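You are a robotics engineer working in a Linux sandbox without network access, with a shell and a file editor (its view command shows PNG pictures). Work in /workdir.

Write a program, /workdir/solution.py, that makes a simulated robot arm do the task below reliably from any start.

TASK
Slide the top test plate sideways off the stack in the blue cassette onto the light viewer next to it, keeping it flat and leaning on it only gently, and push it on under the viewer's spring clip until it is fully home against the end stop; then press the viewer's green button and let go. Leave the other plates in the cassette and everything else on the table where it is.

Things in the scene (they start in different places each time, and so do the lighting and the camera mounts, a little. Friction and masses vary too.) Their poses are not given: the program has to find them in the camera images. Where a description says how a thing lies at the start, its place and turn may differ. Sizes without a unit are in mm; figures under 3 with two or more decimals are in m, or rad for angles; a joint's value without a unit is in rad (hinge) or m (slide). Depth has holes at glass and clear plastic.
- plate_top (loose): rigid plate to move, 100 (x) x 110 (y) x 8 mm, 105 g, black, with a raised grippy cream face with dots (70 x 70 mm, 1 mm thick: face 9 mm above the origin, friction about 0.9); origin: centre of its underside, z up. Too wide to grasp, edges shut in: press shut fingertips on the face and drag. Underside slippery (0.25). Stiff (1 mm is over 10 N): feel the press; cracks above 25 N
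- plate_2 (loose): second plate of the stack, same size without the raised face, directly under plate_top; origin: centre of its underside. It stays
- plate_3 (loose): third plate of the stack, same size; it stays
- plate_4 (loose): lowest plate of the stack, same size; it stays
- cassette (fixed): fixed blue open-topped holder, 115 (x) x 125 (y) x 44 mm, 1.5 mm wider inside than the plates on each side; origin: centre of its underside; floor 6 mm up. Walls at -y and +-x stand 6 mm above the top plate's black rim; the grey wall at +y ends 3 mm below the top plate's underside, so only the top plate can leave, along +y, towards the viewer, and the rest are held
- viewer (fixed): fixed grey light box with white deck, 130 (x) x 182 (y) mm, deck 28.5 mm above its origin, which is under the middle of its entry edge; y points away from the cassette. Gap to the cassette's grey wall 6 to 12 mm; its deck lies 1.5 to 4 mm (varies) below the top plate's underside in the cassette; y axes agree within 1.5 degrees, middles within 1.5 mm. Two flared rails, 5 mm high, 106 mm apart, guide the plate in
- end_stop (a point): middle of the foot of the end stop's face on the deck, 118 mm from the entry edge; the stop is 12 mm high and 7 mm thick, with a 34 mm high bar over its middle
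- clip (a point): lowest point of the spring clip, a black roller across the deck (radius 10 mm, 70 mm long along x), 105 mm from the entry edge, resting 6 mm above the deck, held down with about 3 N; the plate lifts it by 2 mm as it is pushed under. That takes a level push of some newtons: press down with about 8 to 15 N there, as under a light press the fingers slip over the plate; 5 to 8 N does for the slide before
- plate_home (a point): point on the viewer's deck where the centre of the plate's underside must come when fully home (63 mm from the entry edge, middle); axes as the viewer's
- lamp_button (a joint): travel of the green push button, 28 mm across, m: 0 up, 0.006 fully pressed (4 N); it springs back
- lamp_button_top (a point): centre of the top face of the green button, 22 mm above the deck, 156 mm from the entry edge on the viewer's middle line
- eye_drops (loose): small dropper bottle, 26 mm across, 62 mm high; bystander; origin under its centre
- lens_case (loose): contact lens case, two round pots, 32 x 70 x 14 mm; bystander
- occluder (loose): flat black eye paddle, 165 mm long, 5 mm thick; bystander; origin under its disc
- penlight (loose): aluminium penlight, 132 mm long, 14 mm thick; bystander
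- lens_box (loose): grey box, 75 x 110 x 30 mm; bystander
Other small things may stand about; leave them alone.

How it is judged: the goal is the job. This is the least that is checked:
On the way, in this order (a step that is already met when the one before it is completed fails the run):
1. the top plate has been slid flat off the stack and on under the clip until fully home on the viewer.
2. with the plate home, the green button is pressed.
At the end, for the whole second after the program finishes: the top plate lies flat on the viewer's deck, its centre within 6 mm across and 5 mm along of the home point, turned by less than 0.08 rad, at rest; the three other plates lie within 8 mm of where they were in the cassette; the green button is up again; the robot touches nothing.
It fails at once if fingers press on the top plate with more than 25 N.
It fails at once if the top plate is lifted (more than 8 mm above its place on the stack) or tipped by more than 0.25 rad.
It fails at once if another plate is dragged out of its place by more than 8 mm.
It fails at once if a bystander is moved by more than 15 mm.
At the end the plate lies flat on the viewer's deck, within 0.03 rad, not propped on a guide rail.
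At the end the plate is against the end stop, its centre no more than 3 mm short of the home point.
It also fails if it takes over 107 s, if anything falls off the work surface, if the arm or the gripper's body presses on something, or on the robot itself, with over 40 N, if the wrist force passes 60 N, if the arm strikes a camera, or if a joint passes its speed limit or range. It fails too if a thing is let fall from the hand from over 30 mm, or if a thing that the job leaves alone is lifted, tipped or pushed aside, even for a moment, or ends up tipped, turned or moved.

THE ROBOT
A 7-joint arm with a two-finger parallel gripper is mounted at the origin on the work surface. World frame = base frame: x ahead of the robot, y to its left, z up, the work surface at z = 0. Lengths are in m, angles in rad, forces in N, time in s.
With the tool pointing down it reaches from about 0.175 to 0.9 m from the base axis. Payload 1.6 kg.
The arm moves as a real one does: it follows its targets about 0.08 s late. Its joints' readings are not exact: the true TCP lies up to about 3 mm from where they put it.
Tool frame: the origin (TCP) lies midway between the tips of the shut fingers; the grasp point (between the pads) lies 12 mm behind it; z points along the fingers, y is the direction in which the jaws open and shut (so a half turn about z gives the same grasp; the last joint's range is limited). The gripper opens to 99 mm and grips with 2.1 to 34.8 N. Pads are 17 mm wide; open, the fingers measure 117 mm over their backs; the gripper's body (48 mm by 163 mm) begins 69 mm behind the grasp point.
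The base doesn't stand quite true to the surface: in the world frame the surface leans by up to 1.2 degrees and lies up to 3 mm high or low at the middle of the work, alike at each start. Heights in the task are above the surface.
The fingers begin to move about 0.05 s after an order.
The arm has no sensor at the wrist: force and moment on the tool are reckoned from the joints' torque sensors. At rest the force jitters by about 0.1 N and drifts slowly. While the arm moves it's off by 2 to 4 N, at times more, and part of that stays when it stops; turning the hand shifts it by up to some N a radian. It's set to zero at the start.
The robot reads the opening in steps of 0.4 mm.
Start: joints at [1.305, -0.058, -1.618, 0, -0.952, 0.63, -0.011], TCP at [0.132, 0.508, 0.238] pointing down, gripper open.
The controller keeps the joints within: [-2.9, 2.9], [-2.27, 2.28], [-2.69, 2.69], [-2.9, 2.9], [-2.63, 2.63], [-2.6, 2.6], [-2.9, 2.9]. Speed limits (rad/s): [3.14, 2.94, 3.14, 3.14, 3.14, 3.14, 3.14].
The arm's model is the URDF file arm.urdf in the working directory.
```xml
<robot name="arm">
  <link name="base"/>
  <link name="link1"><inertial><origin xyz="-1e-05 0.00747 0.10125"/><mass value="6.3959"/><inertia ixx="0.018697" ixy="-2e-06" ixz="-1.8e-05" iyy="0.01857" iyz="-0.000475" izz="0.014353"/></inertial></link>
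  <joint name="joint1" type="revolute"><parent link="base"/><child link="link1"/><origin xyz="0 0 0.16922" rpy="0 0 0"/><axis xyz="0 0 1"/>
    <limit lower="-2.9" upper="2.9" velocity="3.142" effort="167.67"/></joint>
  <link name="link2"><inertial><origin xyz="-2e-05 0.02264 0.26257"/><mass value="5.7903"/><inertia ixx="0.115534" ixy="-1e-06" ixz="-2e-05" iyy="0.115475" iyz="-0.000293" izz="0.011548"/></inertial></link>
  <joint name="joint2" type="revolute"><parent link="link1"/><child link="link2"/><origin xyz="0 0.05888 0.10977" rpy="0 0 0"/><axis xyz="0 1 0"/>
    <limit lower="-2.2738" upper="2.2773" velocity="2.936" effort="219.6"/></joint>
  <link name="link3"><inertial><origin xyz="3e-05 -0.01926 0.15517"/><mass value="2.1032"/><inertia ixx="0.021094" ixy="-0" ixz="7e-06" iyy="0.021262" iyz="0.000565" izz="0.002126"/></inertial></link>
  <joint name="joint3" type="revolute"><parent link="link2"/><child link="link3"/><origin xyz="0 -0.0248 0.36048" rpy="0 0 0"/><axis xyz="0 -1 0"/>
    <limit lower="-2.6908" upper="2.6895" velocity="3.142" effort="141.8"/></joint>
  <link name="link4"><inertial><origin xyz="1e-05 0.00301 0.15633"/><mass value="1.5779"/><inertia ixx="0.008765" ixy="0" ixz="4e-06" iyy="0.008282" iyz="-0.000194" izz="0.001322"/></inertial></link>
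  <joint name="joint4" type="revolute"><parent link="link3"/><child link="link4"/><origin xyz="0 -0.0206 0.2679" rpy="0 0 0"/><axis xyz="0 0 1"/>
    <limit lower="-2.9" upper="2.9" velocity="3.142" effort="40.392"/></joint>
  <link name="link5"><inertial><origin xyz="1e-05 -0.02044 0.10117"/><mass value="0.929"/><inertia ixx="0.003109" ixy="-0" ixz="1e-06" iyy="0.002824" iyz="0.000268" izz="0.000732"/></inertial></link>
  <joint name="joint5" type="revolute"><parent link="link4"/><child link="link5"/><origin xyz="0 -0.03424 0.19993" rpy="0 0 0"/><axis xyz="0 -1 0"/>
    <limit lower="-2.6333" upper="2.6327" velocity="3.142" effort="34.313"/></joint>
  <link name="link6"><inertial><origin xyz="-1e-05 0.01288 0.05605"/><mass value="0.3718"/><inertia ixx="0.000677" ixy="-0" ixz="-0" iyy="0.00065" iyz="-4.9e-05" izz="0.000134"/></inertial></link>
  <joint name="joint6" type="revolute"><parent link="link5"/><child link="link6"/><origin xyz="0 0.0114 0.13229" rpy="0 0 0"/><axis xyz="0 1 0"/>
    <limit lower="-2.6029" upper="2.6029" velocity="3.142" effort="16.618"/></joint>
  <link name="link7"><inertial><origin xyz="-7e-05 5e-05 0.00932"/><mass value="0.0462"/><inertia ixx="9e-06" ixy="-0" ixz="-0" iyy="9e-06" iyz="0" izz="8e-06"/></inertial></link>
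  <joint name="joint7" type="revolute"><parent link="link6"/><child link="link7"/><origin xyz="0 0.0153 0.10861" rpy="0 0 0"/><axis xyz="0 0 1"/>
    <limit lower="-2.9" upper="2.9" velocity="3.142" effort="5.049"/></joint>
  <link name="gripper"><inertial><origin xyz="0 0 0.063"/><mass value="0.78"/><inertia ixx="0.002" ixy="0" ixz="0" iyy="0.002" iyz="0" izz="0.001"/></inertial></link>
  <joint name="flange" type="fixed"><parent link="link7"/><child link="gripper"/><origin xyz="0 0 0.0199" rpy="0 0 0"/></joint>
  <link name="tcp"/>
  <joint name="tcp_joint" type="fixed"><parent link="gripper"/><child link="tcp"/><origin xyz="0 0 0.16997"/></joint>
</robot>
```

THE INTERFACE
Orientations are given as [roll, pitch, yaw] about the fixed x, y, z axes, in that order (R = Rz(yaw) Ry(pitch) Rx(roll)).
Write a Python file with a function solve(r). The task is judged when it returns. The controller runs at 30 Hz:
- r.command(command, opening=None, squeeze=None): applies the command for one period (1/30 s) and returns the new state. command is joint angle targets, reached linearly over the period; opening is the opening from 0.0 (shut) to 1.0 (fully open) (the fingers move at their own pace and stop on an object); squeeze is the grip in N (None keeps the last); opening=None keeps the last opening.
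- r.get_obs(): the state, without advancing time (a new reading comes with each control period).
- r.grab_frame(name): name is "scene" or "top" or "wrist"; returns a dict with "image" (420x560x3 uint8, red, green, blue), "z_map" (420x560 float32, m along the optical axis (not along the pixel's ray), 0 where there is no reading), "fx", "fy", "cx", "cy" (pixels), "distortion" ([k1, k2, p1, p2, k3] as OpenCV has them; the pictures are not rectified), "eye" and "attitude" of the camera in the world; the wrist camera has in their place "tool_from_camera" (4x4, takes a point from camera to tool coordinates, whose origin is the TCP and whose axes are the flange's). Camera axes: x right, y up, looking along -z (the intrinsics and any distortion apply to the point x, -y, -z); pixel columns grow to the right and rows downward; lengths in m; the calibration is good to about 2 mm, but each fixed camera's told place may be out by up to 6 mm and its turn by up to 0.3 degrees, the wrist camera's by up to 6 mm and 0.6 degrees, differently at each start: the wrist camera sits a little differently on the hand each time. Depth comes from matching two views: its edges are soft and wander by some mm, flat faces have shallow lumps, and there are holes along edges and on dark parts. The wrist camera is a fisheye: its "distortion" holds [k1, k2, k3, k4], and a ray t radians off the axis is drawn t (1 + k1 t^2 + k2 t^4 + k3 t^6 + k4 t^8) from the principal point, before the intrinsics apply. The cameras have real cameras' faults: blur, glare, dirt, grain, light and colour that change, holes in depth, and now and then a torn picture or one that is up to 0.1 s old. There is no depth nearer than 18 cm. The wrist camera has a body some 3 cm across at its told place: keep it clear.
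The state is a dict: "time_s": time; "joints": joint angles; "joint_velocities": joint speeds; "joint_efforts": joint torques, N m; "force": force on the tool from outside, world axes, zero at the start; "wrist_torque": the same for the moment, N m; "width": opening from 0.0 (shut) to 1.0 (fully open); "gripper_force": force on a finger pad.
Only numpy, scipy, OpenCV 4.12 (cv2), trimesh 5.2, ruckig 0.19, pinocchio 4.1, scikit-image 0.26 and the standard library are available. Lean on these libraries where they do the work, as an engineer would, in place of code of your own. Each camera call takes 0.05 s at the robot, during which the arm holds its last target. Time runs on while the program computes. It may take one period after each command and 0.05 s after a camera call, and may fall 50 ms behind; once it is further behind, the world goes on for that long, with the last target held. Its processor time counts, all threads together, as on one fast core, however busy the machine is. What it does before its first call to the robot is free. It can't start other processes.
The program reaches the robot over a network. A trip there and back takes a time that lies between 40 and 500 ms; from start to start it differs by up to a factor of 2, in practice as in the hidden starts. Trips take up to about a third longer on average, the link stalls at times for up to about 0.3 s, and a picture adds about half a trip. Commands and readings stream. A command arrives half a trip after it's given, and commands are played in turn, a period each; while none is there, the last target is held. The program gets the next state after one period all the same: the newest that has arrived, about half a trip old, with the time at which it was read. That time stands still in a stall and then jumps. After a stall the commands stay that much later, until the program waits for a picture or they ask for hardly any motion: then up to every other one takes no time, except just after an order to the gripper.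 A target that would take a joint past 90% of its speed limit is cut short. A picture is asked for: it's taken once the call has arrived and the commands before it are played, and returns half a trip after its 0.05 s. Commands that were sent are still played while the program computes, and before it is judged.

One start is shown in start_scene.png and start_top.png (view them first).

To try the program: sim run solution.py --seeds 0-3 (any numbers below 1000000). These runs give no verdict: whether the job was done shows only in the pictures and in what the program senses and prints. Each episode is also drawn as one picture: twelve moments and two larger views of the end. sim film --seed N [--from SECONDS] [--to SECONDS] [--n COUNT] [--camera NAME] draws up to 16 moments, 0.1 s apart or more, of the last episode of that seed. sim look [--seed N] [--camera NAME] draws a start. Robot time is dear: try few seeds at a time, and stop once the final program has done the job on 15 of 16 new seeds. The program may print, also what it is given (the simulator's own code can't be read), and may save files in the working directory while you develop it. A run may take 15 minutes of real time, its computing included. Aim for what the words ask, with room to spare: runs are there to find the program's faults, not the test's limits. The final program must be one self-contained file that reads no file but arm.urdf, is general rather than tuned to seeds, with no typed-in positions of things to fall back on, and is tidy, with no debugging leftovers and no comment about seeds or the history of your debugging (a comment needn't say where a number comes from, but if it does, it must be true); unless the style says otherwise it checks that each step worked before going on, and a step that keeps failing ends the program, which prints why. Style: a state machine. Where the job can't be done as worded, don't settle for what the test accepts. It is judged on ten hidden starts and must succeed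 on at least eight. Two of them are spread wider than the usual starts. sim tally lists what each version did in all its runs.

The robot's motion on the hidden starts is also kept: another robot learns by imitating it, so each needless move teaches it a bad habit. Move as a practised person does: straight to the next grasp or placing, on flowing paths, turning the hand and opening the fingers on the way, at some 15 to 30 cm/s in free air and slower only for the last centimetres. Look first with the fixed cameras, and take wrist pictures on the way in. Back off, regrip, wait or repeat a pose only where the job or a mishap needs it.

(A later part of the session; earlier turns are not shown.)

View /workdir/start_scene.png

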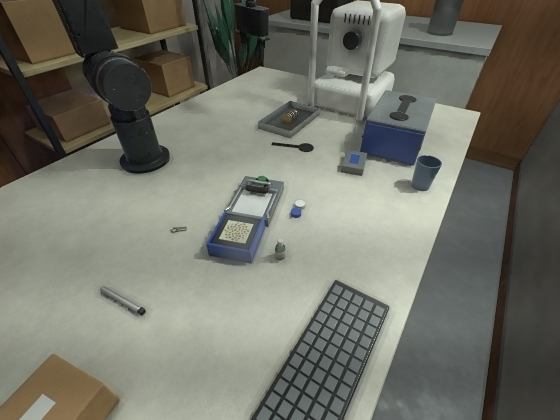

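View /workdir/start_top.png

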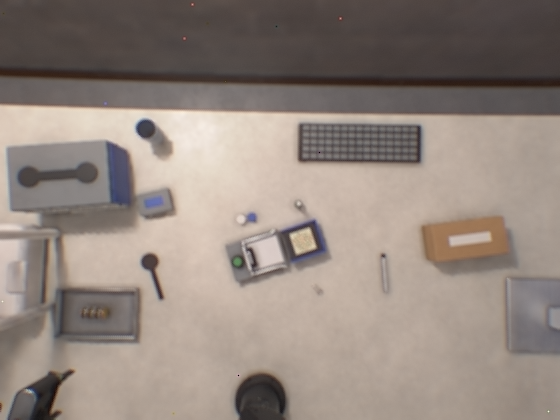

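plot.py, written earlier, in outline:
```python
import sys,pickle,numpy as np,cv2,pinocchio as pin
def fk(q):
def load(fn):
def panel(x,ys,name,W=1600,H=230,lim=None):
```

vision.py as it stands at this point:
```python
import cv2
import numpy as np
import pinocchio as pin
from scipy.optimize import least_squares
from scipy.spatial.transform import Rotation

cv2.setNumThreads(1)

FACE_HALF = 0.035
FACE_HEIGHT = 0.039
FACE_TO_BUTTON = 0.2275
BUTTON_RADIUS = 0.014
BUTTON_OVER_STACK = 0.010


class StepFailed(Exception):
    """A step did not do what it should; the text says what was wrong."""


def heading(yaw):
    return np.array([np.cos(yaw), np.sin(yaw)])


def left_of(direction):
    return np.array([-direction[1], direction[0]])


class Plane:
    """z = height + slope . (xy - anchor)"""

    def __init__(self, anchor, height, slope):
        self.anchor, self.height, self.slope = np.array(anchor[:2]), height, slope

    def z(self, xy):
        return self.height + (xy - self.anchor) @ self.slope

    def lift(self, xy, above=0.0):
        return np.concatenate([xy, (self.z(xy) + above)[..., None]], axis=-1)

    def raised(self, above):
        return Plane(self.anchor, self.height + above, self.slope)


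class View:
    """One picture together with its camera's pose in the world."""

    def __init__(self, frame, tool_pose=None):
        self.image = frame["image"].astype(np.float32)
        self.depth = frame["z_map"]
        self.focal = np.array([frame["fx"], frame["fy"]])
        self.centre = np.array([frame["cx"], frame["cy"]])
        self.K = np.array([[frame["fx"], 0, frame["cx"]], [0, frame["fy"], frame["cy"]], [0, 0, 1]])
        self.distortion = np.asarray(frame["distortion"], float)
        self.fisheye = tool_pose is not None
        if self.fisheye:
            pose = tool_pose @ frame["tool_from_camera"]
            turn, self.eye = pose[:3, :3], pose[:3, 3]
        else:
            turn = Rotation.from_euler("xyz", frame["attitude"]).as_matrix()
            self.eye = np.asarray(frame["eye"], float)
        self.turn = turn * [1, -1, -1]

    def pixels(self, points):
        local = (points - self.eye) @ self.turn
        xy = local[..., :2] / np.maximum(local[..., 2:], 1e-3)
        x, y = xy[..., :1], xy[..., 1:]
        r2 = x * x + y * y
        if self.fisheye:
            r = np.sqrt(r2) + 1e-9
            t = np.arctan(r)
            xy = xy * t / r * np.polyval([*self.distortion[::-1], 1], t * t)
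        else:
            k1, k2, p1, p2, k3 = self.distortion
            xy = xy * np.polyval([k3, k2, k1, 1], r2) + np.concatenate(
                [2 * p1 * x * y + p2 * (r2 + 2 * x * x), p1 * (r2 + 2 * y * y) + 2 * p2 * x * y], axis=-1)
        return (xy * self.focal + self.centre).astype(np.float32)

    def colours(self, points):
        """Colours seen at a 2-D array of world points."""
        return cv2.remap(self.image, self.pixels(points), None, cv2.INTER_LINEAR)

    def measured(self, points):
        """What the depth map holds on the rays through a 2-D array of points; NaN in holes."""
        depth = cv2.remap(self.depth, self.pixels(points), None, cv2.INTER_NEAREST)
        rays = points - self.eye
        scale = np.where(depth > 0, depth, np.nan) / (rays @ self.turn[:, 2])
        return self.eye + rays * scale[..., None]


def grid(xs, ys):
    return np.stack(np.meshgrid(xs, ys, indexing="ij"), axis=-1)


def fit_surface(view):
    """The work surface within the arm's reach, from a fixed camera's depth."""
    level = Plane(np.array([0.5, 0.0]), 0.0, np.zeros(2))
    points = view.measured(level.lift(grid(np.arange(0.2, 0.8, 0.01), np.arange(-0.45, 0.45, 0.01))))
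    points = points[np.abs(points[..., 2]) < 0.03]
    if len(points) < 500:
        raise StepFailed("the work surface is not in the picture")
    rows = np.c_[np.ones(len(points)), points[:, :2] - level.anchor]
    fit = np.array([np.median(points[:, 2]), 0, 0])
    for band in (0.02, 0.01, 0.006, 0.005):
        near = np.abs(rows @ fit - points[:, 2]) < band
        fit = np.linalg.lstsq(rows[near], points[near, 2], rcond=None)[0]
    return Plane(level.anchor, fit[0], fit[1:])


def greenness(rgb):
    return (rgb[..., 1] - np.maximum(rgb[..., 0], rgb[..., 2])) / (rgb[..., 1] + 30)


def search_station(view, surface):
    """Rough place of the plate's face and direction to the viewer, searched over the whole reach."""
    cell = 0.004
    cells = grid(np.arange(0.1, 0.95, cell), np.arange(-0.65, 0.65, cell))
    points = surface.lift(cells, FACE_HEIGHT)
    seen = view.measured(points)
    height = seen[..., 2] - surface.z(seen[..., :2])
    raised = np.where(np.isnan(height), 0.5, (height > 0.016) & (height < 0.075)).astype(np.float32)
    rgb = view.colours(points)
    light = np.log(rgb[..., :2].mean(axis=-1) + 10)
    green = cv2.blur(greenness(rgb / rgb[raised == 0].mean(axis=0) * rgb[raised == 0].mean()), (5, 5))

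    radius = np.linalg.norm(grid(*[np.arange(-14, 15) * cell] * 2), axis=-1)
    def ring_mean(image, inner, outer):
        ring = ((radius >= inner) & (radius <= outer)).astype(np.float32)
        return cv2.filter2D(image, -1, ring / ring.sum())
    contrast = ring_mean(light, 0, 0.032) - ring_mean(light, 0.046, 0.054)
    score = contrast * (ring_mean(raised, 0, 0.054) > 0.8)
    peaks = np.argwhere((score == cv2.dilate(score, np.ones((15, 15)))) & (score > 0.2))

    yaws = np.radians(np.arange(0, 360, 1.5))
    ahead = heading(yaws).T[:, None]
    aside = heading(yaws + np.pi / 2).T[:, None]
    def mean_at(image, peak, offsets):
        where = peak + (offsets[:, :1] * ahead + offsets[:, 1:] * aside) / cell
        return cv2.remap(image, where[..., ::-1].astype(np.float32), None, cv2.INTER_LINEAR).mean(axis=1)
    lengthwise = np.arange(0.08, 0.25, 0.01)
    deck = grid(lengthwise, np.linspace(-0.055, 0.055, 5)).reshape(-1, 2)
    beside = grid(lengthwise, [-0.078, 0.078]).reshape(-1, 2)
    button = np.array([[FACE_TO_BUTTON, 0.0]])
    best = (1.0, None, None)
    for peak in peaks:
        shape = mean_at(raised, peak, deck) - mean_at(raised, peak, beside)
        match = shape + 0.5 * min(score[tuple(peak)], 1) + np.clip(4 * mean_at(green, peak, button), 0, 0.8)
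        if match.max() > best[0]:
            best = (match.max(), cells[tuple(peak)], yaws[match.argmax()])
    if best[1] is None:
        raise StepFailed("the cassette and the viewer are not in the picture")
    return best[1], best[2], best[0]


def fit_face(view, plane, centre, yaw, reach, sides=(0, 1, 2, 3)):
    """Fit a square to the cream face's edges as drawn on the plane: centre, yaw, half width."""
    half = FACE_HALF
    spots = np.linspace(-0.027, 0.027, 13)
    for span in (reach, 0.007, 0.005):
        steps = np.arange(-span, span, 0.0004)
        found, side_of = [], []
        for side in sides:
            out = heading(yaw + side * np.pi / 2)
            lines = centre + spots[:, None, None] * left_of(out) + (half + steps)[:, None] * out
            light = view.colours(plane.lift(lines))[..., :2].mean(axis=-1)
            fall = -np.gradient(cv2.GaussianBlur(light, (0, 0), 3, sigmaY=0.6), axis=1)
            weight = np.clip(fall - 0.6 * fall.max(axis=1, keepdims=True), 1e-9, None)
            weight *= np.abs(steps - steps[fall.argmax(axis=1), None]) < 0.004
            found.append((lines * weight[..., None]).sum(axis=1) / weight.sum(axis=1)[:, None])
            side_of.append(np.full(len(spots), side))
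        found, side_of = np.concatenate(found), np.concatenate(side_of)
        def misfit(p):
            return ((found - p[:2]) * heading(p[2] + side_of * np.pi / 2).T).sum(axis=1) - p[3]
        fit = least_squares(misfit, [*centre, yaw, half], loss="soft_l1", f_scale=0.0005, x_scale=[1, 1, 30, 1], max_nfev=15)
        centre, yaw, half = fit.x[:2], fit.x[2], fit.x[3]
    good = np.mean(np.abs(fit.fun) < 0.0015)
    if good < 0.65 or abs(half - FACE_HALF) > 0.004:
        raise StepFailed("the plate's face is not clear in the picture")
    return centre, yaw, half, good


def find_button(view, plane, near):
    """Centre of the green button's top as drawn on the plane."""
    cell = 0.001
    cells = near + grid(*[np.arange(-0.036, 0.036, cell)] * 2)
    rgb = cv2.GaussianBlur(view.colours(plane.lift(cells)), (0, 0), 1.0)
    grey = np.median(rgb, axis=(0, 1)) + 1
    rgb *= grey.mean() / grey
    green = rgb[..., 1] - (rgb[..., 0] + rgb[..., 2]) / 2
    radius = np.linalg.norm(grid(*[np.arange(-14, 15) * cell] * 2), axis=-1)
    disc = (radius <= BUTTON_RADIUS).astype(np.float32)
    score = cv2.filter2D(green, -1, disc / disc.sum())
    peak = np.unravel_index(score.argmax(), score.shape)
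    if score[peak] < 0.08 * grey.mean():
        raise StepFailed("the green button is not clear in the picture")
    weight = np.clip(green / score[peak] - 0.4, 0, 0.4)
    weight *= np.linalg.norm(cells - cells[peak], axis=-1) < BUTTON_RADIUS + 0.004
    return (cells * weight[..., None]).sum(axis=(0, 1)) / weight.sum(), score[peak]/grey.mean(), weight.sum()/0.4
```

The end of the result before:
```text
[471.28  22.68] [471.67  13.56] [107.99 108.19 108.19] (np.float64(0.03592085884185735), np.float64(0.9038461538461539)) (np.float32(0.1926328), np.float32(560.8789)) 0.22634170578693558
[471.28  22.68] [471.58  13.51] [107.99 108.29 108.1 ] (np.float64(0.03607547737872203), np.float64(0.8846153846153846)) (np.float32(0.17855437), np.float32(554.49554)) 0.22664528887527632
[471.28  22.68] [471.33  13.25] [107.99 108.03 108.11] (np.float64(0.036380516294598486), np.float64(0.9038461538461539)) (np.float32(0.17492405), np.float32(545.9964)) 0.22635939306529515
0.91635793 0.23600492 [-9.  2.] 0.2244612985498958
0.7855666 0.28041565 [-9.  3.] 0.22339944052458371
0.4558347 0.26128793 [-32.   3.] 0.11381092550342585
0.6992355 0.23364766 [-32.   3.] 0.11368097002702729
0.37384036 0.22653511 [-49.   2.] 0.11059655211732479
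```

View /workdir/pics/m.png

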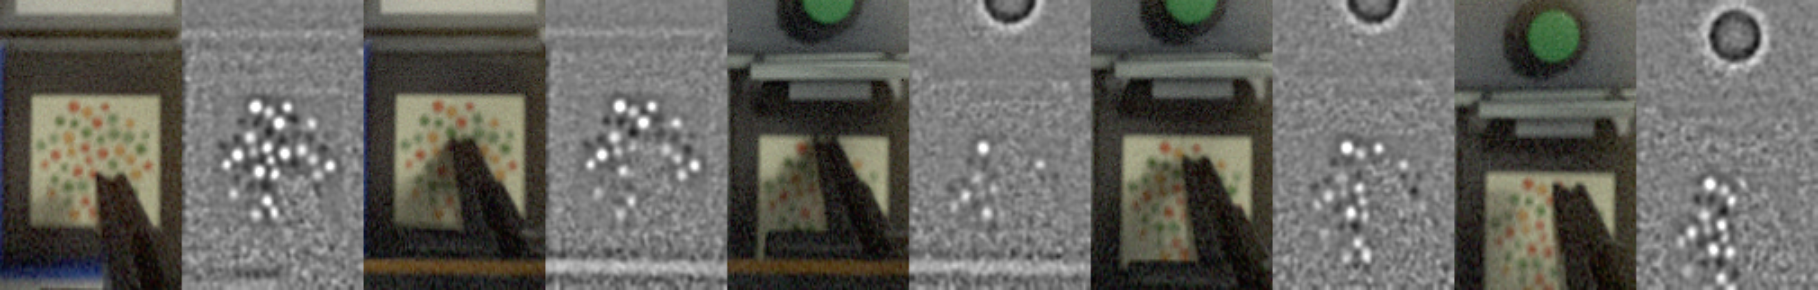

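```bash
cd /workdir; cat > solution.py <<'E'
"""Slide the top test plate from the cassette onto the light viewer, then press the green button.

The program is a state machine (see Job):

    SURVEY -> APPROACH -> INSPECT -> TOUCH -> SLIDE -> VERIFY -> PRESS_BUTTON -> WITHDRAW -> DONE

If VERIFY finds the plate short of home it goes back to SLIDE, by way of RESEAT and TOUCH when the
fingers have slipped far over the plate. A state that keeps failing ends the program with the reason.
Lengths are in m, forces in N, angles in rad.
"""
from collections import Counter, deque, namedtuple
from enum import Enum, auto

import cv2
import numpy as np
import pinocchio as pin
import ruckig
from scipy.optimize import least_squares
from scipy.spatial.transform import Rotation

cv2.setNumThreads(1)

DT = 1 / 30
UP = np.array([0.0, 0.0, 1.0])

# Sizes of the things.
FACE_HALF = 0.035             # half the side of the cream face
FACE_HEIGHT = 0.039           # face of the top plate above the work surface, on the stack
PLATE_LENGTH = 0.110
DECK_STEP = 0.00275           # mean step down from the stack to the viewer's deck
STACK_TO_BUTTON = 0.2275      # with the mean gap between cassette and viewer
HOME_TO_BUTTON = 0.093
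BUTTON_RADIUS = 0.014
BUTTON_TRAVEL = 0.006
BUTTON_OVER_FACE = 0.013      # button top above the face of a plate that lies on the deck

# The arm.
JOINT_STIFFNESS = np.array([4000, 3900, 2900, 500, 500, 500, 200.0])  # rough, N m/rad
LAST_JOINT_RANGE = 2.7
FLANGE_TO_TIP = 0.170
SQUEEZE = 30.0

# Motion.
TRAVEL_SPEED = 0.30
HOP_SPEED = 0.18
SLIDE_SPEED = 0.035
SEAT_SPEED = 0.008
FEEL_SPEED = 0.003
HOVER = 0.060                 # fingertips above the face for the wrist picture
HEIGHT_DOUBT = 0.006          # how far the cameras may misjudge the face's height
STOP_DOUBT = 0.007            # how far the end stop may be from where it is expected
MAX_LEAD = 0.0065             # how far the target may run ahead of the fingertips near the end stop

# Forces.
SLIDE_PRESS = 6.5
SEAT_PRESS = 11.0
MAX_PRESS = 16.0              # above this the slide waits for the press to ease
FEEL_LIMIT = 11.0             # bounds the press when feeling downwards
STOP_RISE = 3.0               # rise of the level push that marks the end stop

HOME_TOLERANCE = 0.002
MAX_FAILURES = 3
TIME_LIMIT = 95.0


class StepFailed(Exception):
    """A step did not do what it should; the text says what was wrong."""


# ---------------------------------------------------------------- geometry

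def heading(yaw):
    return np.array([np.cos(yaw), np.sin(yaw)])


def yaw_of(direction):
    return np.arctan2(direction[1], direction[0])


def left_of(direction):
    return np.array([-direction[1], direction[0]])


def grid(xs, ys):
    return np.stack(np.meshgrid(xs, ys, indexing="ij"), axis=-1)


class Plane:
    """A nearly level plane through a point."""

    def __init__(self, point, slope):
        self.point, self.slope = np.array(point, float), slope

    def z(self, xy):
        return self.point[2] + (xy - self.point[:2]) @ self.slope

    def lift(self, xy):
        return np.concatenate([xy, self.z(xy)[..., None]], axis=-1)

    def raised(self, height):
        return Plane(self.point + height * UP, self.slope)


# ---------------------------------------------------------------- vision

Sighting = namedtuple("Sighting", "face yaw to_button")


class View:
    """One picture together with its camera's pose in the world."""

    def __init__(self, frame, tool_pose=None):
        self.image = frame["image"].astype(np.float32)
        self.depth = frame["z_map"]
        self.focal = np.array([frame["fx"], frame["fy"]])
        self.centre = np.array([frame["cx"], frame["cy"]])
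        self.distortion = np.asarray(frame["distortion"], float)
        self.fisheye = tool_pose is not None
        if self.fisheye:
            pose = tool_pose @ frame["tool_from_camera"]
            turn, self.eye = pose[:3, :3], pose[:3, 3]
        else:
            turn = Rotation.from_euler("xyz", frame["attitude"]).as_matrix()
            self.eye = np.asarray(frame["eye"], float)
        self.turn = turn * [1, -1, -1]

    def pixels(self, points):
        local = (points - self.eye) @ self.turn
        xy = local[..., :2] / np.maximum(local[..., 2:], 1e-3)
        x, y = xy[..., :1], xy[..., 1:]
        r2 = x * x + y * y
        if self.fisheye:
            r = np.sqrt(r2) + 1e-9
            t = np.arctan(r)
            xy = xy * t / r * np.polyval([*self.distortion[::-1], 1], t * t)
        else:
            k1, k2, p1, p2, k3 = self.distortion
            tangential = [2 * p1 * x * y + p2 * (r2 + 2 * x * x), p1 * (r2 + 2 * y * y) + 2 * p2 * x * y]
            xy = xy * np.polyval([k3, k2, k1, 1], r2) + np.concatenate(tangential, axis=-1)
        return (xy * self.focal + self.centre).astype(np.float32)

    def colours(self, points):
        """Colours seen at a 2-D array of world points."""
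        return cv2.remap(self.image, self.pixels(points), None, cv2.INTER_LINEAR)

    def measured(self, points):
        """The points the depth map holds on the rays through a 2-D array of points; NaN in holes."""
        depth = cv2.remap(self.depth, self.pixels(points), None, cv2.INTER_NEAREST)
        rays = points - self.eye
        scale = np.where(depth > 0, depth, np.nan) / (rays @ self.turn[:, 2])
        return self.eye + rays * scale[..., None]


def ring_mean(image, cell, inner, outer):
    """Mean of a map over a ring about each of its cells."""
    steps = np.arange(-int(outer / cell), int(outer / cell) + 1) * cell
    radius = np.linalg.norm(grid(steps, steps), axis=-1)
    ring = ((radius >= inner) & (radius <= outer)).astype(np.float32)
    return cv2.filter2D(image, -1, ring / ring.sum())


def fit_surface(view):
    """The work surface in front of the arm, from a fixed camera's depth."""
    cells = grid(np.arange(0.2, 0.8, 0.01), np.arange(-0.45, 0.45, 0.01))
    points = view.measured(Plane(np.zeros(3), np.zeros(2)).lift(cells))
    points = points[np.abs(points[..., 2]) < 0.03]
    if len(points) < 500:
        raise StepFailed("the work surface is not in the picture")
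    rows = np.c_[np.ones(len(points)), points[:, :2]]
    fit = np.array([np.median(points[:, 2]), 0, 0])
    for band in (0.02, 0.01, 0.006, 0.005):
        near = np.abs(rows @ fit - points[:, 2]) < band
        fit = np.linalg.lstsq(rows[near], points[near, 2], rcond=None)[0]
    return Plane(fit[0] * UP, fit[1:])


def search_station(view, surface):
    """Rough place of the face and yaw towards the viewer, searched for over the arm's reach.

    The face is a raised light patch in a dark ring; the viewer is a raised strip leading away from
    it with a green spot near its far end.
    """
    cell = 0.004
    cells = grid(np.arange(0.1, 0.95, cell), np.arange(-0.65, 0.65, cell))
    points = surface.raised(FACE_HEIGHT).lift(cells)
    seen = view.measured(points)
    height = seen[..., 2] - surface.z(seen[..., :2])
    raised = np.where(np.isnan(height), 0.5, (height > 0.016) & (height < 0.075)).astype(np.float32)
    rgb = view.colours(points)
    grey = rgb[raised == 0].mean(axis=0) + 1
    rgb *= grey.mean() / grey
    light = np.log(rgb[..., :2].mean(axis=-1) + 10)
    green = cv2.blur((rgb[..., 1] - np.maximum(rgb[..., 0], rgb[..., 2])) / (rgb[..., 1] + 30), (5, 5))

    contrast = ring_mean(light, cell, 0, 0.032) - ring_mean(light, cell, 0.046, 0.054)
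    contrast *= ring_mean(raised, cell, 0, 0.054) > 0.8
    peaks = np.argwhere((contrast == cv2.dilate(contrast, np.ones((15, 15)))) & (contrast > 0.2))

    yaws = np.radians(np.arange(0, 360, 1.5))
    ahead, aside = heading(yaws).T[:, None], heading(yaws + np.pi / 2).T[:, None]

    def mean_at(image, peak, offsets):
        where = peak + (offsets[:, :1] * ahead + offsets[:, 1:] * aside) / cell
        return cv2.remap(image, where[..., ::-1].astype(np.float32), None, cv2.INTER_LINEAR).mean(axis=1)

    lengthwise = np.arange(0.08, 0.25, 0.01)
    deck = grid(lengthwise, np.linspace(-0.055, 0.055, 5)).reshape(-1, 2)
    beside = grid(lengthwise, [-0.078, 0.078]).reshape(-1, 2)
    button = np.array([[STACK_TO_BUTTON, 0.0]])
    best, station = 1.0, None
    for peak in peaks:
        match = (mean_at(raised, peak, deck) - mean_at(raised, peak, beside)
                 + 0.5 * min(contrast[tuple(peak)], 1) + np.clip(4 * mean_at(green, peak, button), 0, 0.8))
        if match.max() > best:
            best, station = match.max(), (cells[tuple(peak)], yaws[match.argmax()])
    if station is None:
        raise StepFailed("the cassette and the viewer are not in the picture")
    return station


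def fit_face(view, plane, centre, yaw):
    """Centre and yaw of the square that fits the cream face's edges, as drawn on the plane."""
    half = FACE_HALF
    spots = np.linspace(-0.027, 0.027, 13)
    side_yaws = np.arange(4) * np.pi / 2
    for span in (0.018, 0.008, 0.005):
        steps = np.arange(-span, span, 0.0004)
        edge = []
        for side_yaw in side_yaws:
            out = heading(yaw + side_yaw)
            lines = centre + spots[:, None, None] * left_of(out) + (half + steps)[:, None] * out
            light = view.colours(plane.lift(lines))[..., :2].mean(axis=-1)
            fall = -np.gradient(cv2.GaussianBlur(light, (0, 0), 3, sigmaY=0.6), axis=1)
            weight = np.clip(fall - 0.6 * fall.max(axis=1, keepdims=True), 1e-9, None)
            weight *= np.abs(steps - steps[fall.argmax(axis=1), None]) < 0.004
            edge.append((lines * weight[..., None]).sum(axis=1) / weight.sum(axis=1)[:, None])

        def misfit(p):
            return (((np.array(edge) - p[:2]) * heading(p[2] + side_yaws).T[:, None]).sum(axis=-1) - p[3]).ravel()

        fit = least_squares(misfit, [*centre, yaw, half], loss="soft_l1", f_scale=0.0005,
                            x_scale=[1, 1, 30, 1], max_nfev=15)
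        centre, yaw, half = fit.x[:2], fit.x[2], fit.x[3]
    if np.mean(np.abs(fit.fun) < 0.0015) < 0.65 or abs(half - FACE_HALF) > 0.005:
        raise StepFailed("the plate's face is not clear in the picture")
    return centre, yaw


def find_button(view, plane, near):
    """Centre of the green button's top, as drawn on the plane."""
    cell = 0.001
    steps = np.arange(-0.04, 0.04, cell)
    cells = near + grid(steps, steps)
    rgb = cv2.GaussianBlur(view.colours(plane.lift(cells)), (0, 0), 1.0)
    rgb /= np.median(rgb, axis=(0, 1)) + 1
    green = rgb[..., 1] - (rgb[..., 0] + rgb[..., 2]) / 2
    score = ring_mean(green, cell, 0, BUTTON_RADIUS)
    peak = np.unravel_index(score.argmax(), score.shape)
    if score[peak] < 0.08:
        raise StepFailed("the green button is not clear in the picture")
    weight = np.clip(green / score[peak] - 0.4, 0, 0.4)
    weight *= np.linalg.norm(cells - cells[peak], axis=-1) < BUTTON_RADIUS + 0.004
    return (cells * weight[..., None]).sum(axis=(0, 1)) / weight.sum()


def sight_station(view, plane, centre, yaw):
    """Measure the face on the stack, and the way from it to the button, given a rough guess."""
    steps = np.linspace(-0.022, 0.022, 15)
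    seen = view.measured(plane.lift(centre + grid(steps, steps)))
    heights = seen[..., 2] - plane.z(seen[..., :2])
    heights = heights[np.abs(heights) < 0.02]
    if len(heights) < 40:
        raise StepFailed("there is no depth on the plate's face")
    plane = plane.raised(np.median(heights))
    centre, yaw = fit_face(view, plane, centre, yaw)
    try:
        top = plane.raised(BUTTON_OVER_FACE - DECK_STEP)
        to_button = find_button(view, top, centre + STACK_TO_BUTTON * heading(yaw)) - centre
        if np.linalg.norm(to_button - STACK_TO_BUTTON * heading(yaw)) > 0.018:
            to_button = None
    except StepFailed:
        to_button = None
    return Sighting(plane.lift(centre), yaw, to_button)


def dot_map(view, plane, centre, ahead, half_length, half_width):
    """The face's red and green dots on a 1 mm grid, free of shading."""
    cells = grid(np.arange(-half_length, half_length + 1), np.arange(-half_width, half_width + 1)) * 0.001
    rgb = view.colours(plane.lift(centre + cells @ [ahead, left_of(ahead)]))
    redness = rgb[..., 0] - rgb[..., 1]
    return cv2.GaussianBlur(redness, (0, 0), 1) - cv2.GaussianBlur(redness, (0, 0), 4)


def find_dots(view, plane, near, ahead, pattern):
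    """Centre of the face, found by its dots, which still show when its edges are hidden."""
    matches = [cv2.matchTemplate(dot_map(view, plane, near, heading(yaw), 85, 48), pattern, cv2.TM_CCOEFF_NORMED)
               for yaw in yaw_of(ahead) + np.array([-0.04, 0.0, 0.04])]
    turn = int(np.argmax([match.max() for match in matches]))
    match, ahead = matches[turn], heading(yaw_of(ahead) + 0.04 * (turn - 1))
    cells = grid(*[np.arange(n) - (n - 1) / 2 for n in match.shape]) * 0.001
    at_peak = np.linalg.norm(cells - cells.reshape(-1, 2)[match.argmax()], axis=-1) < 0.0045
    if match.max() < max(0.3, 1.3 * match[~at_peak].max()):
        raise StepFailed("the plate's dots are not clear in the wrist picture")
    weight = np.clip(match - 0.7 * match.max(), 0, None) * at_peak
    offset = (cells * weight[..., None]).sum(axis=(0, 1)) / weight.sum()
    return near + offset @ [ahead, left_of(ahead)]


# ---------------------------------------------------------------- the arm

Reading = namedtuple("Reading", "time tip force moment")


class Arm:
    """Moves the shut fingertips, pointing down. `yaw` is the side on which the wrist camera sits."""

    def __init__(self, robot):
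        self.robot = robot
        self.model = pin.buildModelFromUrdf("arm.urdf")
        self.data = self.model.createData()
        self.tcp = self.model.getFrameId("tcp")
        self.readings = deque(maxlen=90)
        self.stale = 0
        self.tare = Reading(0.0, None, np.zeros(3), np.zeros(3))
        self.take(robot.get_obs())
        self.joints = np.array(self.state["joints"])
        pose = self.pose(self.joints)
        self.target, self.yaw = pose[:3, 3], yaw_of(-pose[:2, 0])

    def pose(self, joints):
        pin.framesForwardKinematics(self.model, self.data, np.asarray(joints))
        return self.data.oMf[self.tcp].homogeneous.copy()

    def jacobian(self, joints):
        return pin.computeFrameJacobian(self.model, self.data, joints, self.tcp, pin.LOCAL_WORLD_ALIGNED)

    def take(self, state):
        self.state = state
        if self.readings and state["time_s"] <= self.readings[-1].time:
            self.stale += 1
            return
        self.stale = 0
        self.readings.append(Reading(state["time_s"], self.pose(state["joints"])[:3, 3],
                                     np.array(state["force"]), np.array(state["wrist_torque"])))

    def recent(self, since, until=0.0):
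        """The readings taken between `since` and `until` seconds before the newest one."""
        now = self.readings[-1].time
        return [r for r in self.readings if until <= now - r.time <= since]

    @property
    def tip(self):
        return self.readings[-1].tip

    @property
    def press(self):
        """Force with which the fingertips press down."""
        return np.mean([r.force[2] for r in self.recent(0.08)]) - self.tare.force[2]

    def push(self, ahead):
        """Level force with which the fingertips push ahead, from the moment, which wanders least."""
        moment = np.mean([r.moment for r in self.recent(0.08)], axis=0) - self.tare.moment
        return moment[:2] @ left_of(ahead) / FLANGE_TO_TIP

    def zero(self, since, until):
        free = self.recent(since, until) or self.readings
        self.tare = Reading(0.0, None, np.median([r.force for r in free], axis=0),
                            np.median([r.moment for r in free], axis=0))

    def stiffness(self):
        """Vertical stiffness, N/m, with the fingertips stuck to what they press on."""
        jacobian = self.jacobian(self.joints)[:3]
        return np.linalg.inv(jacobian / JOINT_STIFFNESS @ jacobian.T)[2, 2]

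    def reachable_yaw(self, yaw, place):
        """The hand's yaw nearest to `yaw` that the last joint allows at `place`."""
        straight = self.yaw + self.joints[6] + yaw_of(place) - yaw_of(self.target)
        turn = (yaw - straight + np.pi) % (2 * np.pi) - np.pi
        return straight + np.clip(turn, -LAST_JOINT_RANGE, LAST_JOINT_RANGE)

    def step(self, target, yaw=None):
        """Command one period."""
        if self.state["time_s"] > TIME_LIMIT:
            raise StepFailed("time has run out")
        yaw = self.yaw if yaw is None else yaw
        wanted = pin.rpy.rpyToMatrix(np.pi, 0.0, yaw + np.pi)
        joints = self.joints
        for _ in range(2):
            pose = self.pose(joints)
            error = np.r_[target - pose[:3, 3], pin.log3(wanted @ pose[:3, :3].T)]
            joints = joints + np.linalg.lstsq(self.jacobian(joints), error, rcond=1e-3)[0]
        if np.any(np.abs(joints) > self.model.upperPositionLimit - 0.02) or np.abs(joints - self.joints).max() > 2.6 * DT:
            raise StepFailed("the target is out of the arm's reach")
        self.joints, self.target, self.yaw = joints, np.array(target), yaw
        self.take(self.robot.command(joints, opening=0.0, squeeze=SQUEEZE))

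    def hold(self, seconds):
        for _ in range(round(seconds / DT)):
            self.step(self.target)

    def glide(self, controls, speed, end_speed=0.0, start_speed=0.0, yaw=None):
        """Follow the Bezier curve from the present target over `controls`, turning the hand on the way."""
        curve = np.array([self.target, *controls])[:, None]
        share = np.linspace(0, 1, 200)[:, None]
        while len(curve) > 1:
            curve = curve[:-1] * (1 - share) + curve[1:] * share
        curve = curve[0]
        arc = np.r_[0, np.cumsum(np.linalg.norm(np.diff(curve, axis=0), axis=1))]
        law, timing = ruckig.InputParameter(1), ruckig.Trajectory(1)
        law.current_position, law.current_velocity = [0.0], [start_speed]
        law.target_position, law.target_velocity = [arc[-1]], [end_speed]
        law.max_velocity, law.max_acceleration, law.max_jerk = [speed], [0.6], [2.5]
        ruckig.Ruckig(1).calculate(law, timing)
        yaws = [self.yaw, self.yaw if yaw is None else yaw]
        for t in np.linspace(0, timing.duration, int(timing.duration / DT) + 2)[1:]:
            done = timing.at_time(t)[0][0]
            self.step(np.array([np.interp(done, arc, axis) for axis in curve.T]), np.interp(done, arc[[0, -1]], yaws))

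    def feel_down(self, lowest, firm):
        """Sink until something firm stops the fingertips; returns whether that was above `lowest`.

        The target stays so close to the last reading that the press is bounded however late readings are.
        """
        lead, start = FEEL_LIMIT / self.stiffness(), self.target[2]
        began = self.readings[-1].time
        while self.tip[2] > lowest and self.readings[-1].time - began < 4 * (start - lowest) / FEEL_SPEED:
            floor = min(self.tip[2], start) - lead
            self.step(np.r_[self.target[:2], max(self.target[2] - FEEL_SPEED * DT, floor)])
            lately = self.recent(0.15)
            if len(lately) > 2 and lately[0].tip[2] - self.tip[2] < 0.0002 and self.press > firm:
                return True
        return False

    def look(self):
        frame = self.robot.grab_frame("wrist")
        self.take(self.robot.get_obs())
        return View(frame, self.pose(self.state["joints"]))


class Drag:
    """Drags the fingertips along a line while they lean on the plate with a set force.

    The target is kept a little below the measured fingertips, so the arm's own give makes the force
    and it follows the plate down the step; the force reading only trims that depth.
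    """

    def __init__(self, arm, ahead, height_at):
        self.arm, self.ahead, self.height_at = arm, ahead, height_at
        self.speed = self.trim = 0.0

    @property
    def lead(self):
        return (self.arm.target - self.arm.tip)[:2] @ self.ahead

    def step(self, speed, press):
        arm = self.arm
        lack = press - arm.press
        touching = arm.press > 2.5
        if touching and not arm.stale:
            self.trim = np.clip(self.trim + 0.9 * lack * DT, -0.7 * press, 6.0)
        if not touching or arm.press > MAX_PRESS or arm.stale > 2:
            speed = 0.0
        self.speed += np.clip(speed - self.speed, -0.2 * DT, 0.07 * DT)
        xy = arm.target[:2] + self.speed * DT * self.ahead
        depth = (press + self.trim + 0.25 * lack) / arm.stiffness()
        wanted = arm.tip[2] + self.height_at(xy) - self.height_at(arm.tip[:2]) - depth
        z = arm.target[2] + self.height_at(xy) - self.height_at(arm.target[:2])
        arm.step(np.r_[xy, z + np.clip(0.4 * (wanted - z), -0.004 * DT, 0.01 * DT)])


# ---------------------------------------------------------------- the job

class State(Enum):
    SURVEY = auto()
    APPROACH = auto()
    INSPECT = auto()
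    TOUCH = auto()
    SLIDE = auto()
    VERIFY = auto()
    RESEAT = auto()
    PRESS_BUTTON = auto()
    WITHDRAW = auto()
    DONE = auto()


class Job:
    """Each state is the method of its name, which returns the next state or raises StepFailed."""

    def __init__(self, robot):
        self.robot, self.arm = robot, Arm(robot)
        self.sightings = {}       # by camera
        self.slope = None         # of the work surface
        self.stack = None         # centre of the face at the start
        self.ahead = None         # direction of the slide
        self.home = None          # how far the plate has to travel
        self.face = None          # where the face is believed to be
        self.doubt = HEIGHT_DOUBT
        self.pattern = None       # the face's dots
        self.wrist_error = None   # what the wrist camera adds to a true position
        self.button = None
        self.shortfalls = []      # how far from home the plate was after each slide

    def run(self):
        state, failures = State.SURVEY, Counter()
        while state is not State.DONE:
            try:
                state = getattr(self, state.name.lower())()
            except StepFailed as failure:
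                failures[state] += 1
                print(f"{state.name} failed: {failure}")
                if failures[state] >= MAX_FAILURES:
                    print(f"Giving up: {state.name} keeps failing.")
                    self.let_go()
                    return
        print("Done: the plate is home and the button has been pressed.")

    def let_go(self):
        if self.stack is not None and self.arm.target[2] < self.stack[2] + 0.03:
            self.arm.glide([self.arm.target + 0.04 * UP], HOP_SPEED)

    def travelled(self, place):
        return (place[:2] - self.stack[:2]) @ self.ahead

    def height_at(self, xy):
        """Expected height of the face's centre: past the stack's edge the plate leans down to the deck."""
        past_edge = np.clip(self.travelled(xy) - PLATE_LENGTH / 2, 0, PLATE_LENGTH / 2)
        return Plane(self.stack, self.slope).z(xy) - DECK_STEP * past_edge / PLATE_LENGTH

    def fuse(self):
        """Average the cameras. The scene camera sees too little of the button to aim by, if others can."""
        seen = self.sightings
        self.stack = self.face = np.mean([s.face for s in seen.values()], axis=0)
        ways = [s.to_button for name, s in seen.items() if s.to_button is not None and name != "scene"]
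        way = np.mean(ways or [STACK_TO_BUTTON * heading(s.yaw) for s in seen.values()], axis=0)
        self.ahead = way / np.linalg.norm(way)
        self.home = np.clip(np.linalg.norm(way), STACK_TO_BUTTON - 0.004, STACK_TO_BUTTON + 0.004) - HOME_TO_BUTTON
        self.doubt = HEIGHT_DOUBT * np.sqrt(3 / len(seen))

    def survey(self):
        """Find the plate and the viewer with the fixed cameras."""
        self.sightings, slopes, troubles = {}, [], []
        for name in ("top", "scene"):
            view = View(self.robot.grab_frame(name))
            try:
                surface = fit_surface(view)
                slopes.append(surface.slope)
                top = self.sightings.get("top")
                guess = (top.face[:2], top.yaw) if top else search_station(view, surface)
                self.sightings[name] = sight_station(view, surface.raised(FACE_HEIGHT), *guess)
            except StepFailed as trouble:
                troubles.append(f"{name} camera: {trouble}")
        if not self.sightings:
            raise StepFailed("; ".join(troubles))
        self.slope = np.mean(slopes, axis=0)
        self.fuse()
        return State.APPROACH

    def approach(self):
        """Swing over to the plate, shutting the fingers and turning the wrist camera towards the viewer."""
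        arm = self.arm
        hover = self.face + HOVER * UP
        across = (hover - arm.target) * [1, 1, 0]
        arm.glide([arm.target + 0.4 * across, hover - 0.12 * across + 0.08 * UP, hover], TRAVEL_SPEED,
                  yaw=arm.reachable_yaw(yaw_of(self.ahead), hover))
        return State.INSPECT

    def inspect(self):
        """Measure the face from close by and learn its dots."""
        self.arm.hold(0.13)
        view = self.arm.look()
        if self.arm.state["width"] > 0.05:
            raise StepFailed("the fingers are not shut")
        seen = sight_station(view, Plane(self.face, self.slope), self.face[:2], yaw_of(self.ahead))
        self.sightings["wrist"] = seen
        self.fuse()
        self.pattern = dot_map(view, Plane(seen.face, self.slope), seen.face[:2], self.ahead, 31, 31)
        self.wrist_error = seen.face - self.stack
        return State.TOUCH

    def touch(self):
        """Set the fingertips down on the middle of the face."""
        arm = self.arm
        above = self.face + self.doubt * UP
        drop = arm.target[2] - above[2]
        arm.glide([above + 0.5 * abs(drop) * UP, above], HOP_SPEED, end_speed=FEEL_SPEED)
        arm.zero(0.6, 0.0)
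        if not arm.feel_down(self.face[2] - 2 * self.doubt, firm=5.0):
            raise StepFailed("the fingertips did not meet the plate")
        arm.zero(1.2, 0.35)
        if not self.shortfalls:
            self.wrist_error[2] += self.stack[2] - arm.tip[2]
            self.stack[2] = arm.tip[2]
        return State.SLIDE

    def slide(self):
        """Drag the plate off the stack and push it under the clip until the end stop is felt."""
        arm = self.arm
        drag = Drag(arm, self.ahead, self.height_at)
        slip = self.travelled(arm.tip) - self.travelled(self.face)
        seat_from = PLATE_LENGTH - 0.005
        least_push, began = np.inf, arm.state["time_s"]
        while True:
            sent = self.travelled(arm.target) - slip
            reached = self.travelled(arm.tip) - slip
            speed = np.clip(np.sqrt(max(2 * 0.04 * (seat_from - sent), 0)), SEAT_SPEED, SLIDE_SPEED)
            if reached > seat_from and drag.lead > MAX_LEAD:
                speed = 0.0
            drag.step(speed, np.interp(sent, [seat_from - 0.012, seat_from], [SLIDE_PRESS, SEAT_PRESS]))

            push = arm.push(self.ahead)
            if reached > self.home - 2 * STOP_DOUBT:
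                least_push = min(least_push, push)
            if reached > self.home - STOP_DOUBT and push > least_push + STOP_RISE:
                break
            if reached > self.home + 1.5 * STOP_DOUBT or arm.state["time_s"] - began > 20:
                break
            if arm.tip[2] < self.height_at(arm.tip[:2]) - 0.007:
                break
        return State.VERIFY

    def verify(self):
        """With the press eased, see from the wrist camera whether the plate is home."""
        arm = self.arm
        for height in np.linspace(arm.target[2], arm.tip[2] - 0.0002, 5)[1:]:
            arm.step(np.r_[arm.target[:2], height])
        view = arm.look()
        plane = Plane(arm.tip + self.wrist_error, self.slope)
        face = find_dots(view, plane, plane.point[:2], self.ahead, self.pattern)
        top = plane.raised(BUTTON_OVER_FACE)
        button = find_button(view, top, (self.stack + self.wrist_error)[:2] + (self.home + HOME_TO_BUTTON) * self.ahead)
        self.face, self.button = plane.lift(face) - self.wrist_error, top.lift(button) - self.wrist_error
        short = (button - face) @ self.ahead - HOME_TO_BUTTON
        self.shortfalls.append(short)
        if short < HOME_TOLERANCE:
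            return State.PRESS_BUTTON
        if len(self.shortfalls) > MAX_FAILURES:
            raise StepFailed(f"the plate stays {short * 1000:.0f} mm short of home")
        print(f"The plate is {short * 1000:.1f} mm short of home: pushing on.")
        self.home = self.travelled(self.face) + short
        return State.SLIDE if np.linalg.norm(arm.tip - self.face) < 0.008 else State.RESEAT

    def reseat(self):
        """Lift the fingertips and bring them back over the middle of the face."""
        arm = self.arm
        self.doubt = 0.003
        above = self.face + 0.01 * UP
        arm.glide([arm.target + 0.015 * UP, above + 0.005 * UP, above], HOP_SPEED)
        return State.TOUCH

    def press_button(self):
        """Hop over the clip and press the button down to its stop."""
        arm = self.arm
        above = self.button + 0.002 * UP
        bottom = self.button - BUTTON_TRAVEL * UP
        arm.glide([arm.target + 0.055 * UP, above + 0.048 * UP, above], HOP_SPEED, end_speed=0.02)
        arm.glide([bottom + 0.002 * UP], 0.02, start_speed=0.02, end_speed=FEEL_SPEED)
        if not arm.feel_down(bottom[2] - 0.004, firm=6.5):
            raise StepFailed("the button's stop was not felt")
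        if arm.tip[2] > bottom[2] + 0.003:
            raise StepFailed("the button did not go all the way down")
        return State.WITHDRAW

    def withdraw(self):
        """Let go of the button and rise clear."""
        arm = self.arm
        arm.glide([self.button + 0.06 * UP], HOP_SPEED)
        if arm.tip[2] < self.button[2] + 0.005:
            arm.hold(0.5)
            if arm.tip[2] < self.button[2] + 0.005:
                raise StepFailed("the fingertips have not left the button")
        return State.DONE


def solve(r):
    Job(r).run()
E
cat > devtail.py <<'E'

RUN='@@'
def _wrap(name):
    f=getattr(Job,name)
    def g(s):
        s.robot.tag=name
        try: return f(s)
        finally:
            n=s.robot.notes; n.update(stack=s.stack,ahead=s.ahead,home=s.home,short=list(s.shortfalls),button=s.button,slope=s.slope,sight={k:tuple(v) for k,v in s.sightings.items()},werr=s.wrist_error)
            n.setdefault('log',[]).append((name,s.arm.state['time_s'],s.arm.tip.copy(),s.arm.tare.force,s.arm.tare.moment,s.arm.stiffness(),None if s.face is None else s.face.copy()))
    setattr(Job,name,g)
for _s in State:
    if _s is not State.DONE:_wrap(_s.name.lower())
E
cat > dev.sh <<'E'
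# usage: dev.sh name seeds : runs solution.py with a passive logger appended
cat solution.py devtail.py logwrap.py | sed "s/@@/$1/" > dev.py; sim run dev.py --seeds $2
E
cat > show.py <<'E'
from plot import *
import glob
np.set_printoptions(precision=1,suppress=True,linewidth=200)
cols=[]
for fn in sorted(sum([glob.glob(f'data/{a}*.pkl') for a in sys.argv[1:]],[])):
    d=load(fn);n=d['notes'];u=np.r_[n['ahead'],0];w=np.array([-u[1],u[0],0]);c=n['stack']
    L={l[0]:l for l in n['log'][::-1]}
    print(fn,'stack',c*1e3,'yaw %.0f'%np.degrees(np.arctan2(u[1],u[0])),'home %.1f'%(n['home']*1e3),'short',np.array(n['short'])*1e3,'k %.1f'%(L['touch'][5]/1e3),'tare %.1f'%L['touch'][3][2])
    print('    dz',{k:round(float(v[0][2]-c[2])*1e3,1) for k,v in n['sight'].items()},'dxy',[(v[0]-c)[:2]*1e3 for v in n['sight'].values()],'btn',[None if v[2] is None else np.round([v[2]@u[:2]*1e3,v[2]@w[:2]*1e3],1).tolist() for v in n['sight'].values()])
    print('    ',[(l[0],round(l[1],1)) for l in n['log']])
    if 'verify' in L and 'press_button' in L: print('     end travel %.1f'%((L['slide'][2]-c)@u*1e3),'slip',np.array([(L['verify'][2]-L['verify'][6])@a*1e3 for a in(u,w)]),'button depth %.1f'%((n['button'][2]-L['press_button'][2][2])*1e3),'maxFz',np.array([d['force'][d['tag']==g][:,2].max() for g in('touch','slide','withdraw') if (d['tag']==g).any()]))
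    i=np.argmax(d['tag']=='touch')+15;t=np.arange(len(d['qc']))[i:]/30
    F=d['force'][i:]-L['touch'][3];T=d['wrist_torque'][i:]-L['touch'][4];pc=d['pc'][i:]-c;pm=d['pm'][i:]-c
    cols.append(np.vstack([panel(t,[F[:,2],T@w/.17,-T@u/.17],fn+' press, push, side',W=900,lim=(-4,18)),panel(t,[pc[:,2]*1e3,pm[:,2]*1e3,(pm-pc)@w*1e3],'z cmd, meas, side err',W=900,H=200,lim=(-7,9)),panel(t,[pc@u*1e3,pm@u*1e3],'along',W=900,H=150,lim=(90,150))]))
if len(cols)%2:cols.append(cols[0]*0)
for k in range(0,len(cols),6):cv2.imwrite(f'pics/s{k//6}.png',np.vstack([np.hstack(cols[i:i+2]) for i in range(k,min(k+6,len(cols)),2)]))
E
bash dev.sh a 1,4 2>&1 | tail -20; python show.py a_
```

```text
seed 1: ran (22.03 s, 0.05 s of it while the program computed)
  peaks (forces smoothed over 0.04 s; joint_speed as a share of its limit): {'wrist_N': 16.83, 'joint_speed': 0.32}
  printed:
    Done: the plate is home and the button has been pressed.
    data/a_522612.pkl
seed 4: ran (20.8 s, 0.05 s of it while the program computed)
  peaks (forces smoothed over 0.04 s; joint_speed as a share of its limit): {'wrist_N': 16.84, 'joint_speed': 0.24}
  printed:
    Done: the plate is home and the button has been pressed.
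    data/a_523632.pkl
seed 1 drawn, picture: /workdir/pics/film_7_1.png
seed 4 drawn, picture: /workdir/pics/film_7_4.png
2 run
data/a_522612.pkl stack [471.4  19.7  34.4] yaw 108 home 133.7 short [0.8] k 10.2 tare 1.6
    dz {'top': -5.0, 'scene': 2.1, 'wrist': -0.5} dxy [array([-4. ,  9.3]), array([ 3.7, -3.3]), array([ 0.3, -5.9])] btn [[227.1, -0.3], None, [226.3, 0.3]]
     [('survey', 0.0), ('approach', 3.6), ('inspect', 4.2), ('touch', 7.5), ('slide', 15.7), ('verify', 16.2), ('press_button', 19.5), ('withdraw', 20.5)]
     end travel 135.9 slip [2.1 0. ] button depth 6.5 maxFz [ 6.1 13.5 12.8]
data/a_523632.pkl stack [483.  -21.5  34.9] yaw 73 home 130.5 short [-0.9] k 10.0 tare 0.2
    dz {'top': -0.9, 'scene': 1.8, 'wrist': -2.9} dxy [array([-1.2,  0. ]), array([-4.3,  1.7]), array([ 5.5, -1.8])] btn [[224.7, -1.3], [224.6, -2.5], [221.4, 1.3]]
     [('survey', 0.0), ('approach', 3.5), ('inspect', 4.0), ('touch', 7.3), ('slide', 15.1), ('verify', 15.5), ('press_button', 18.3), ('withdraw', 19.3)]
     end travel 133.9 slip [ 0.4 -0.2] button depth 6.1 maxFz [ 6.9 14.3 11.8]
```

View /workdir/pics/s0.png

View /workdir/pics/film_7_4.png

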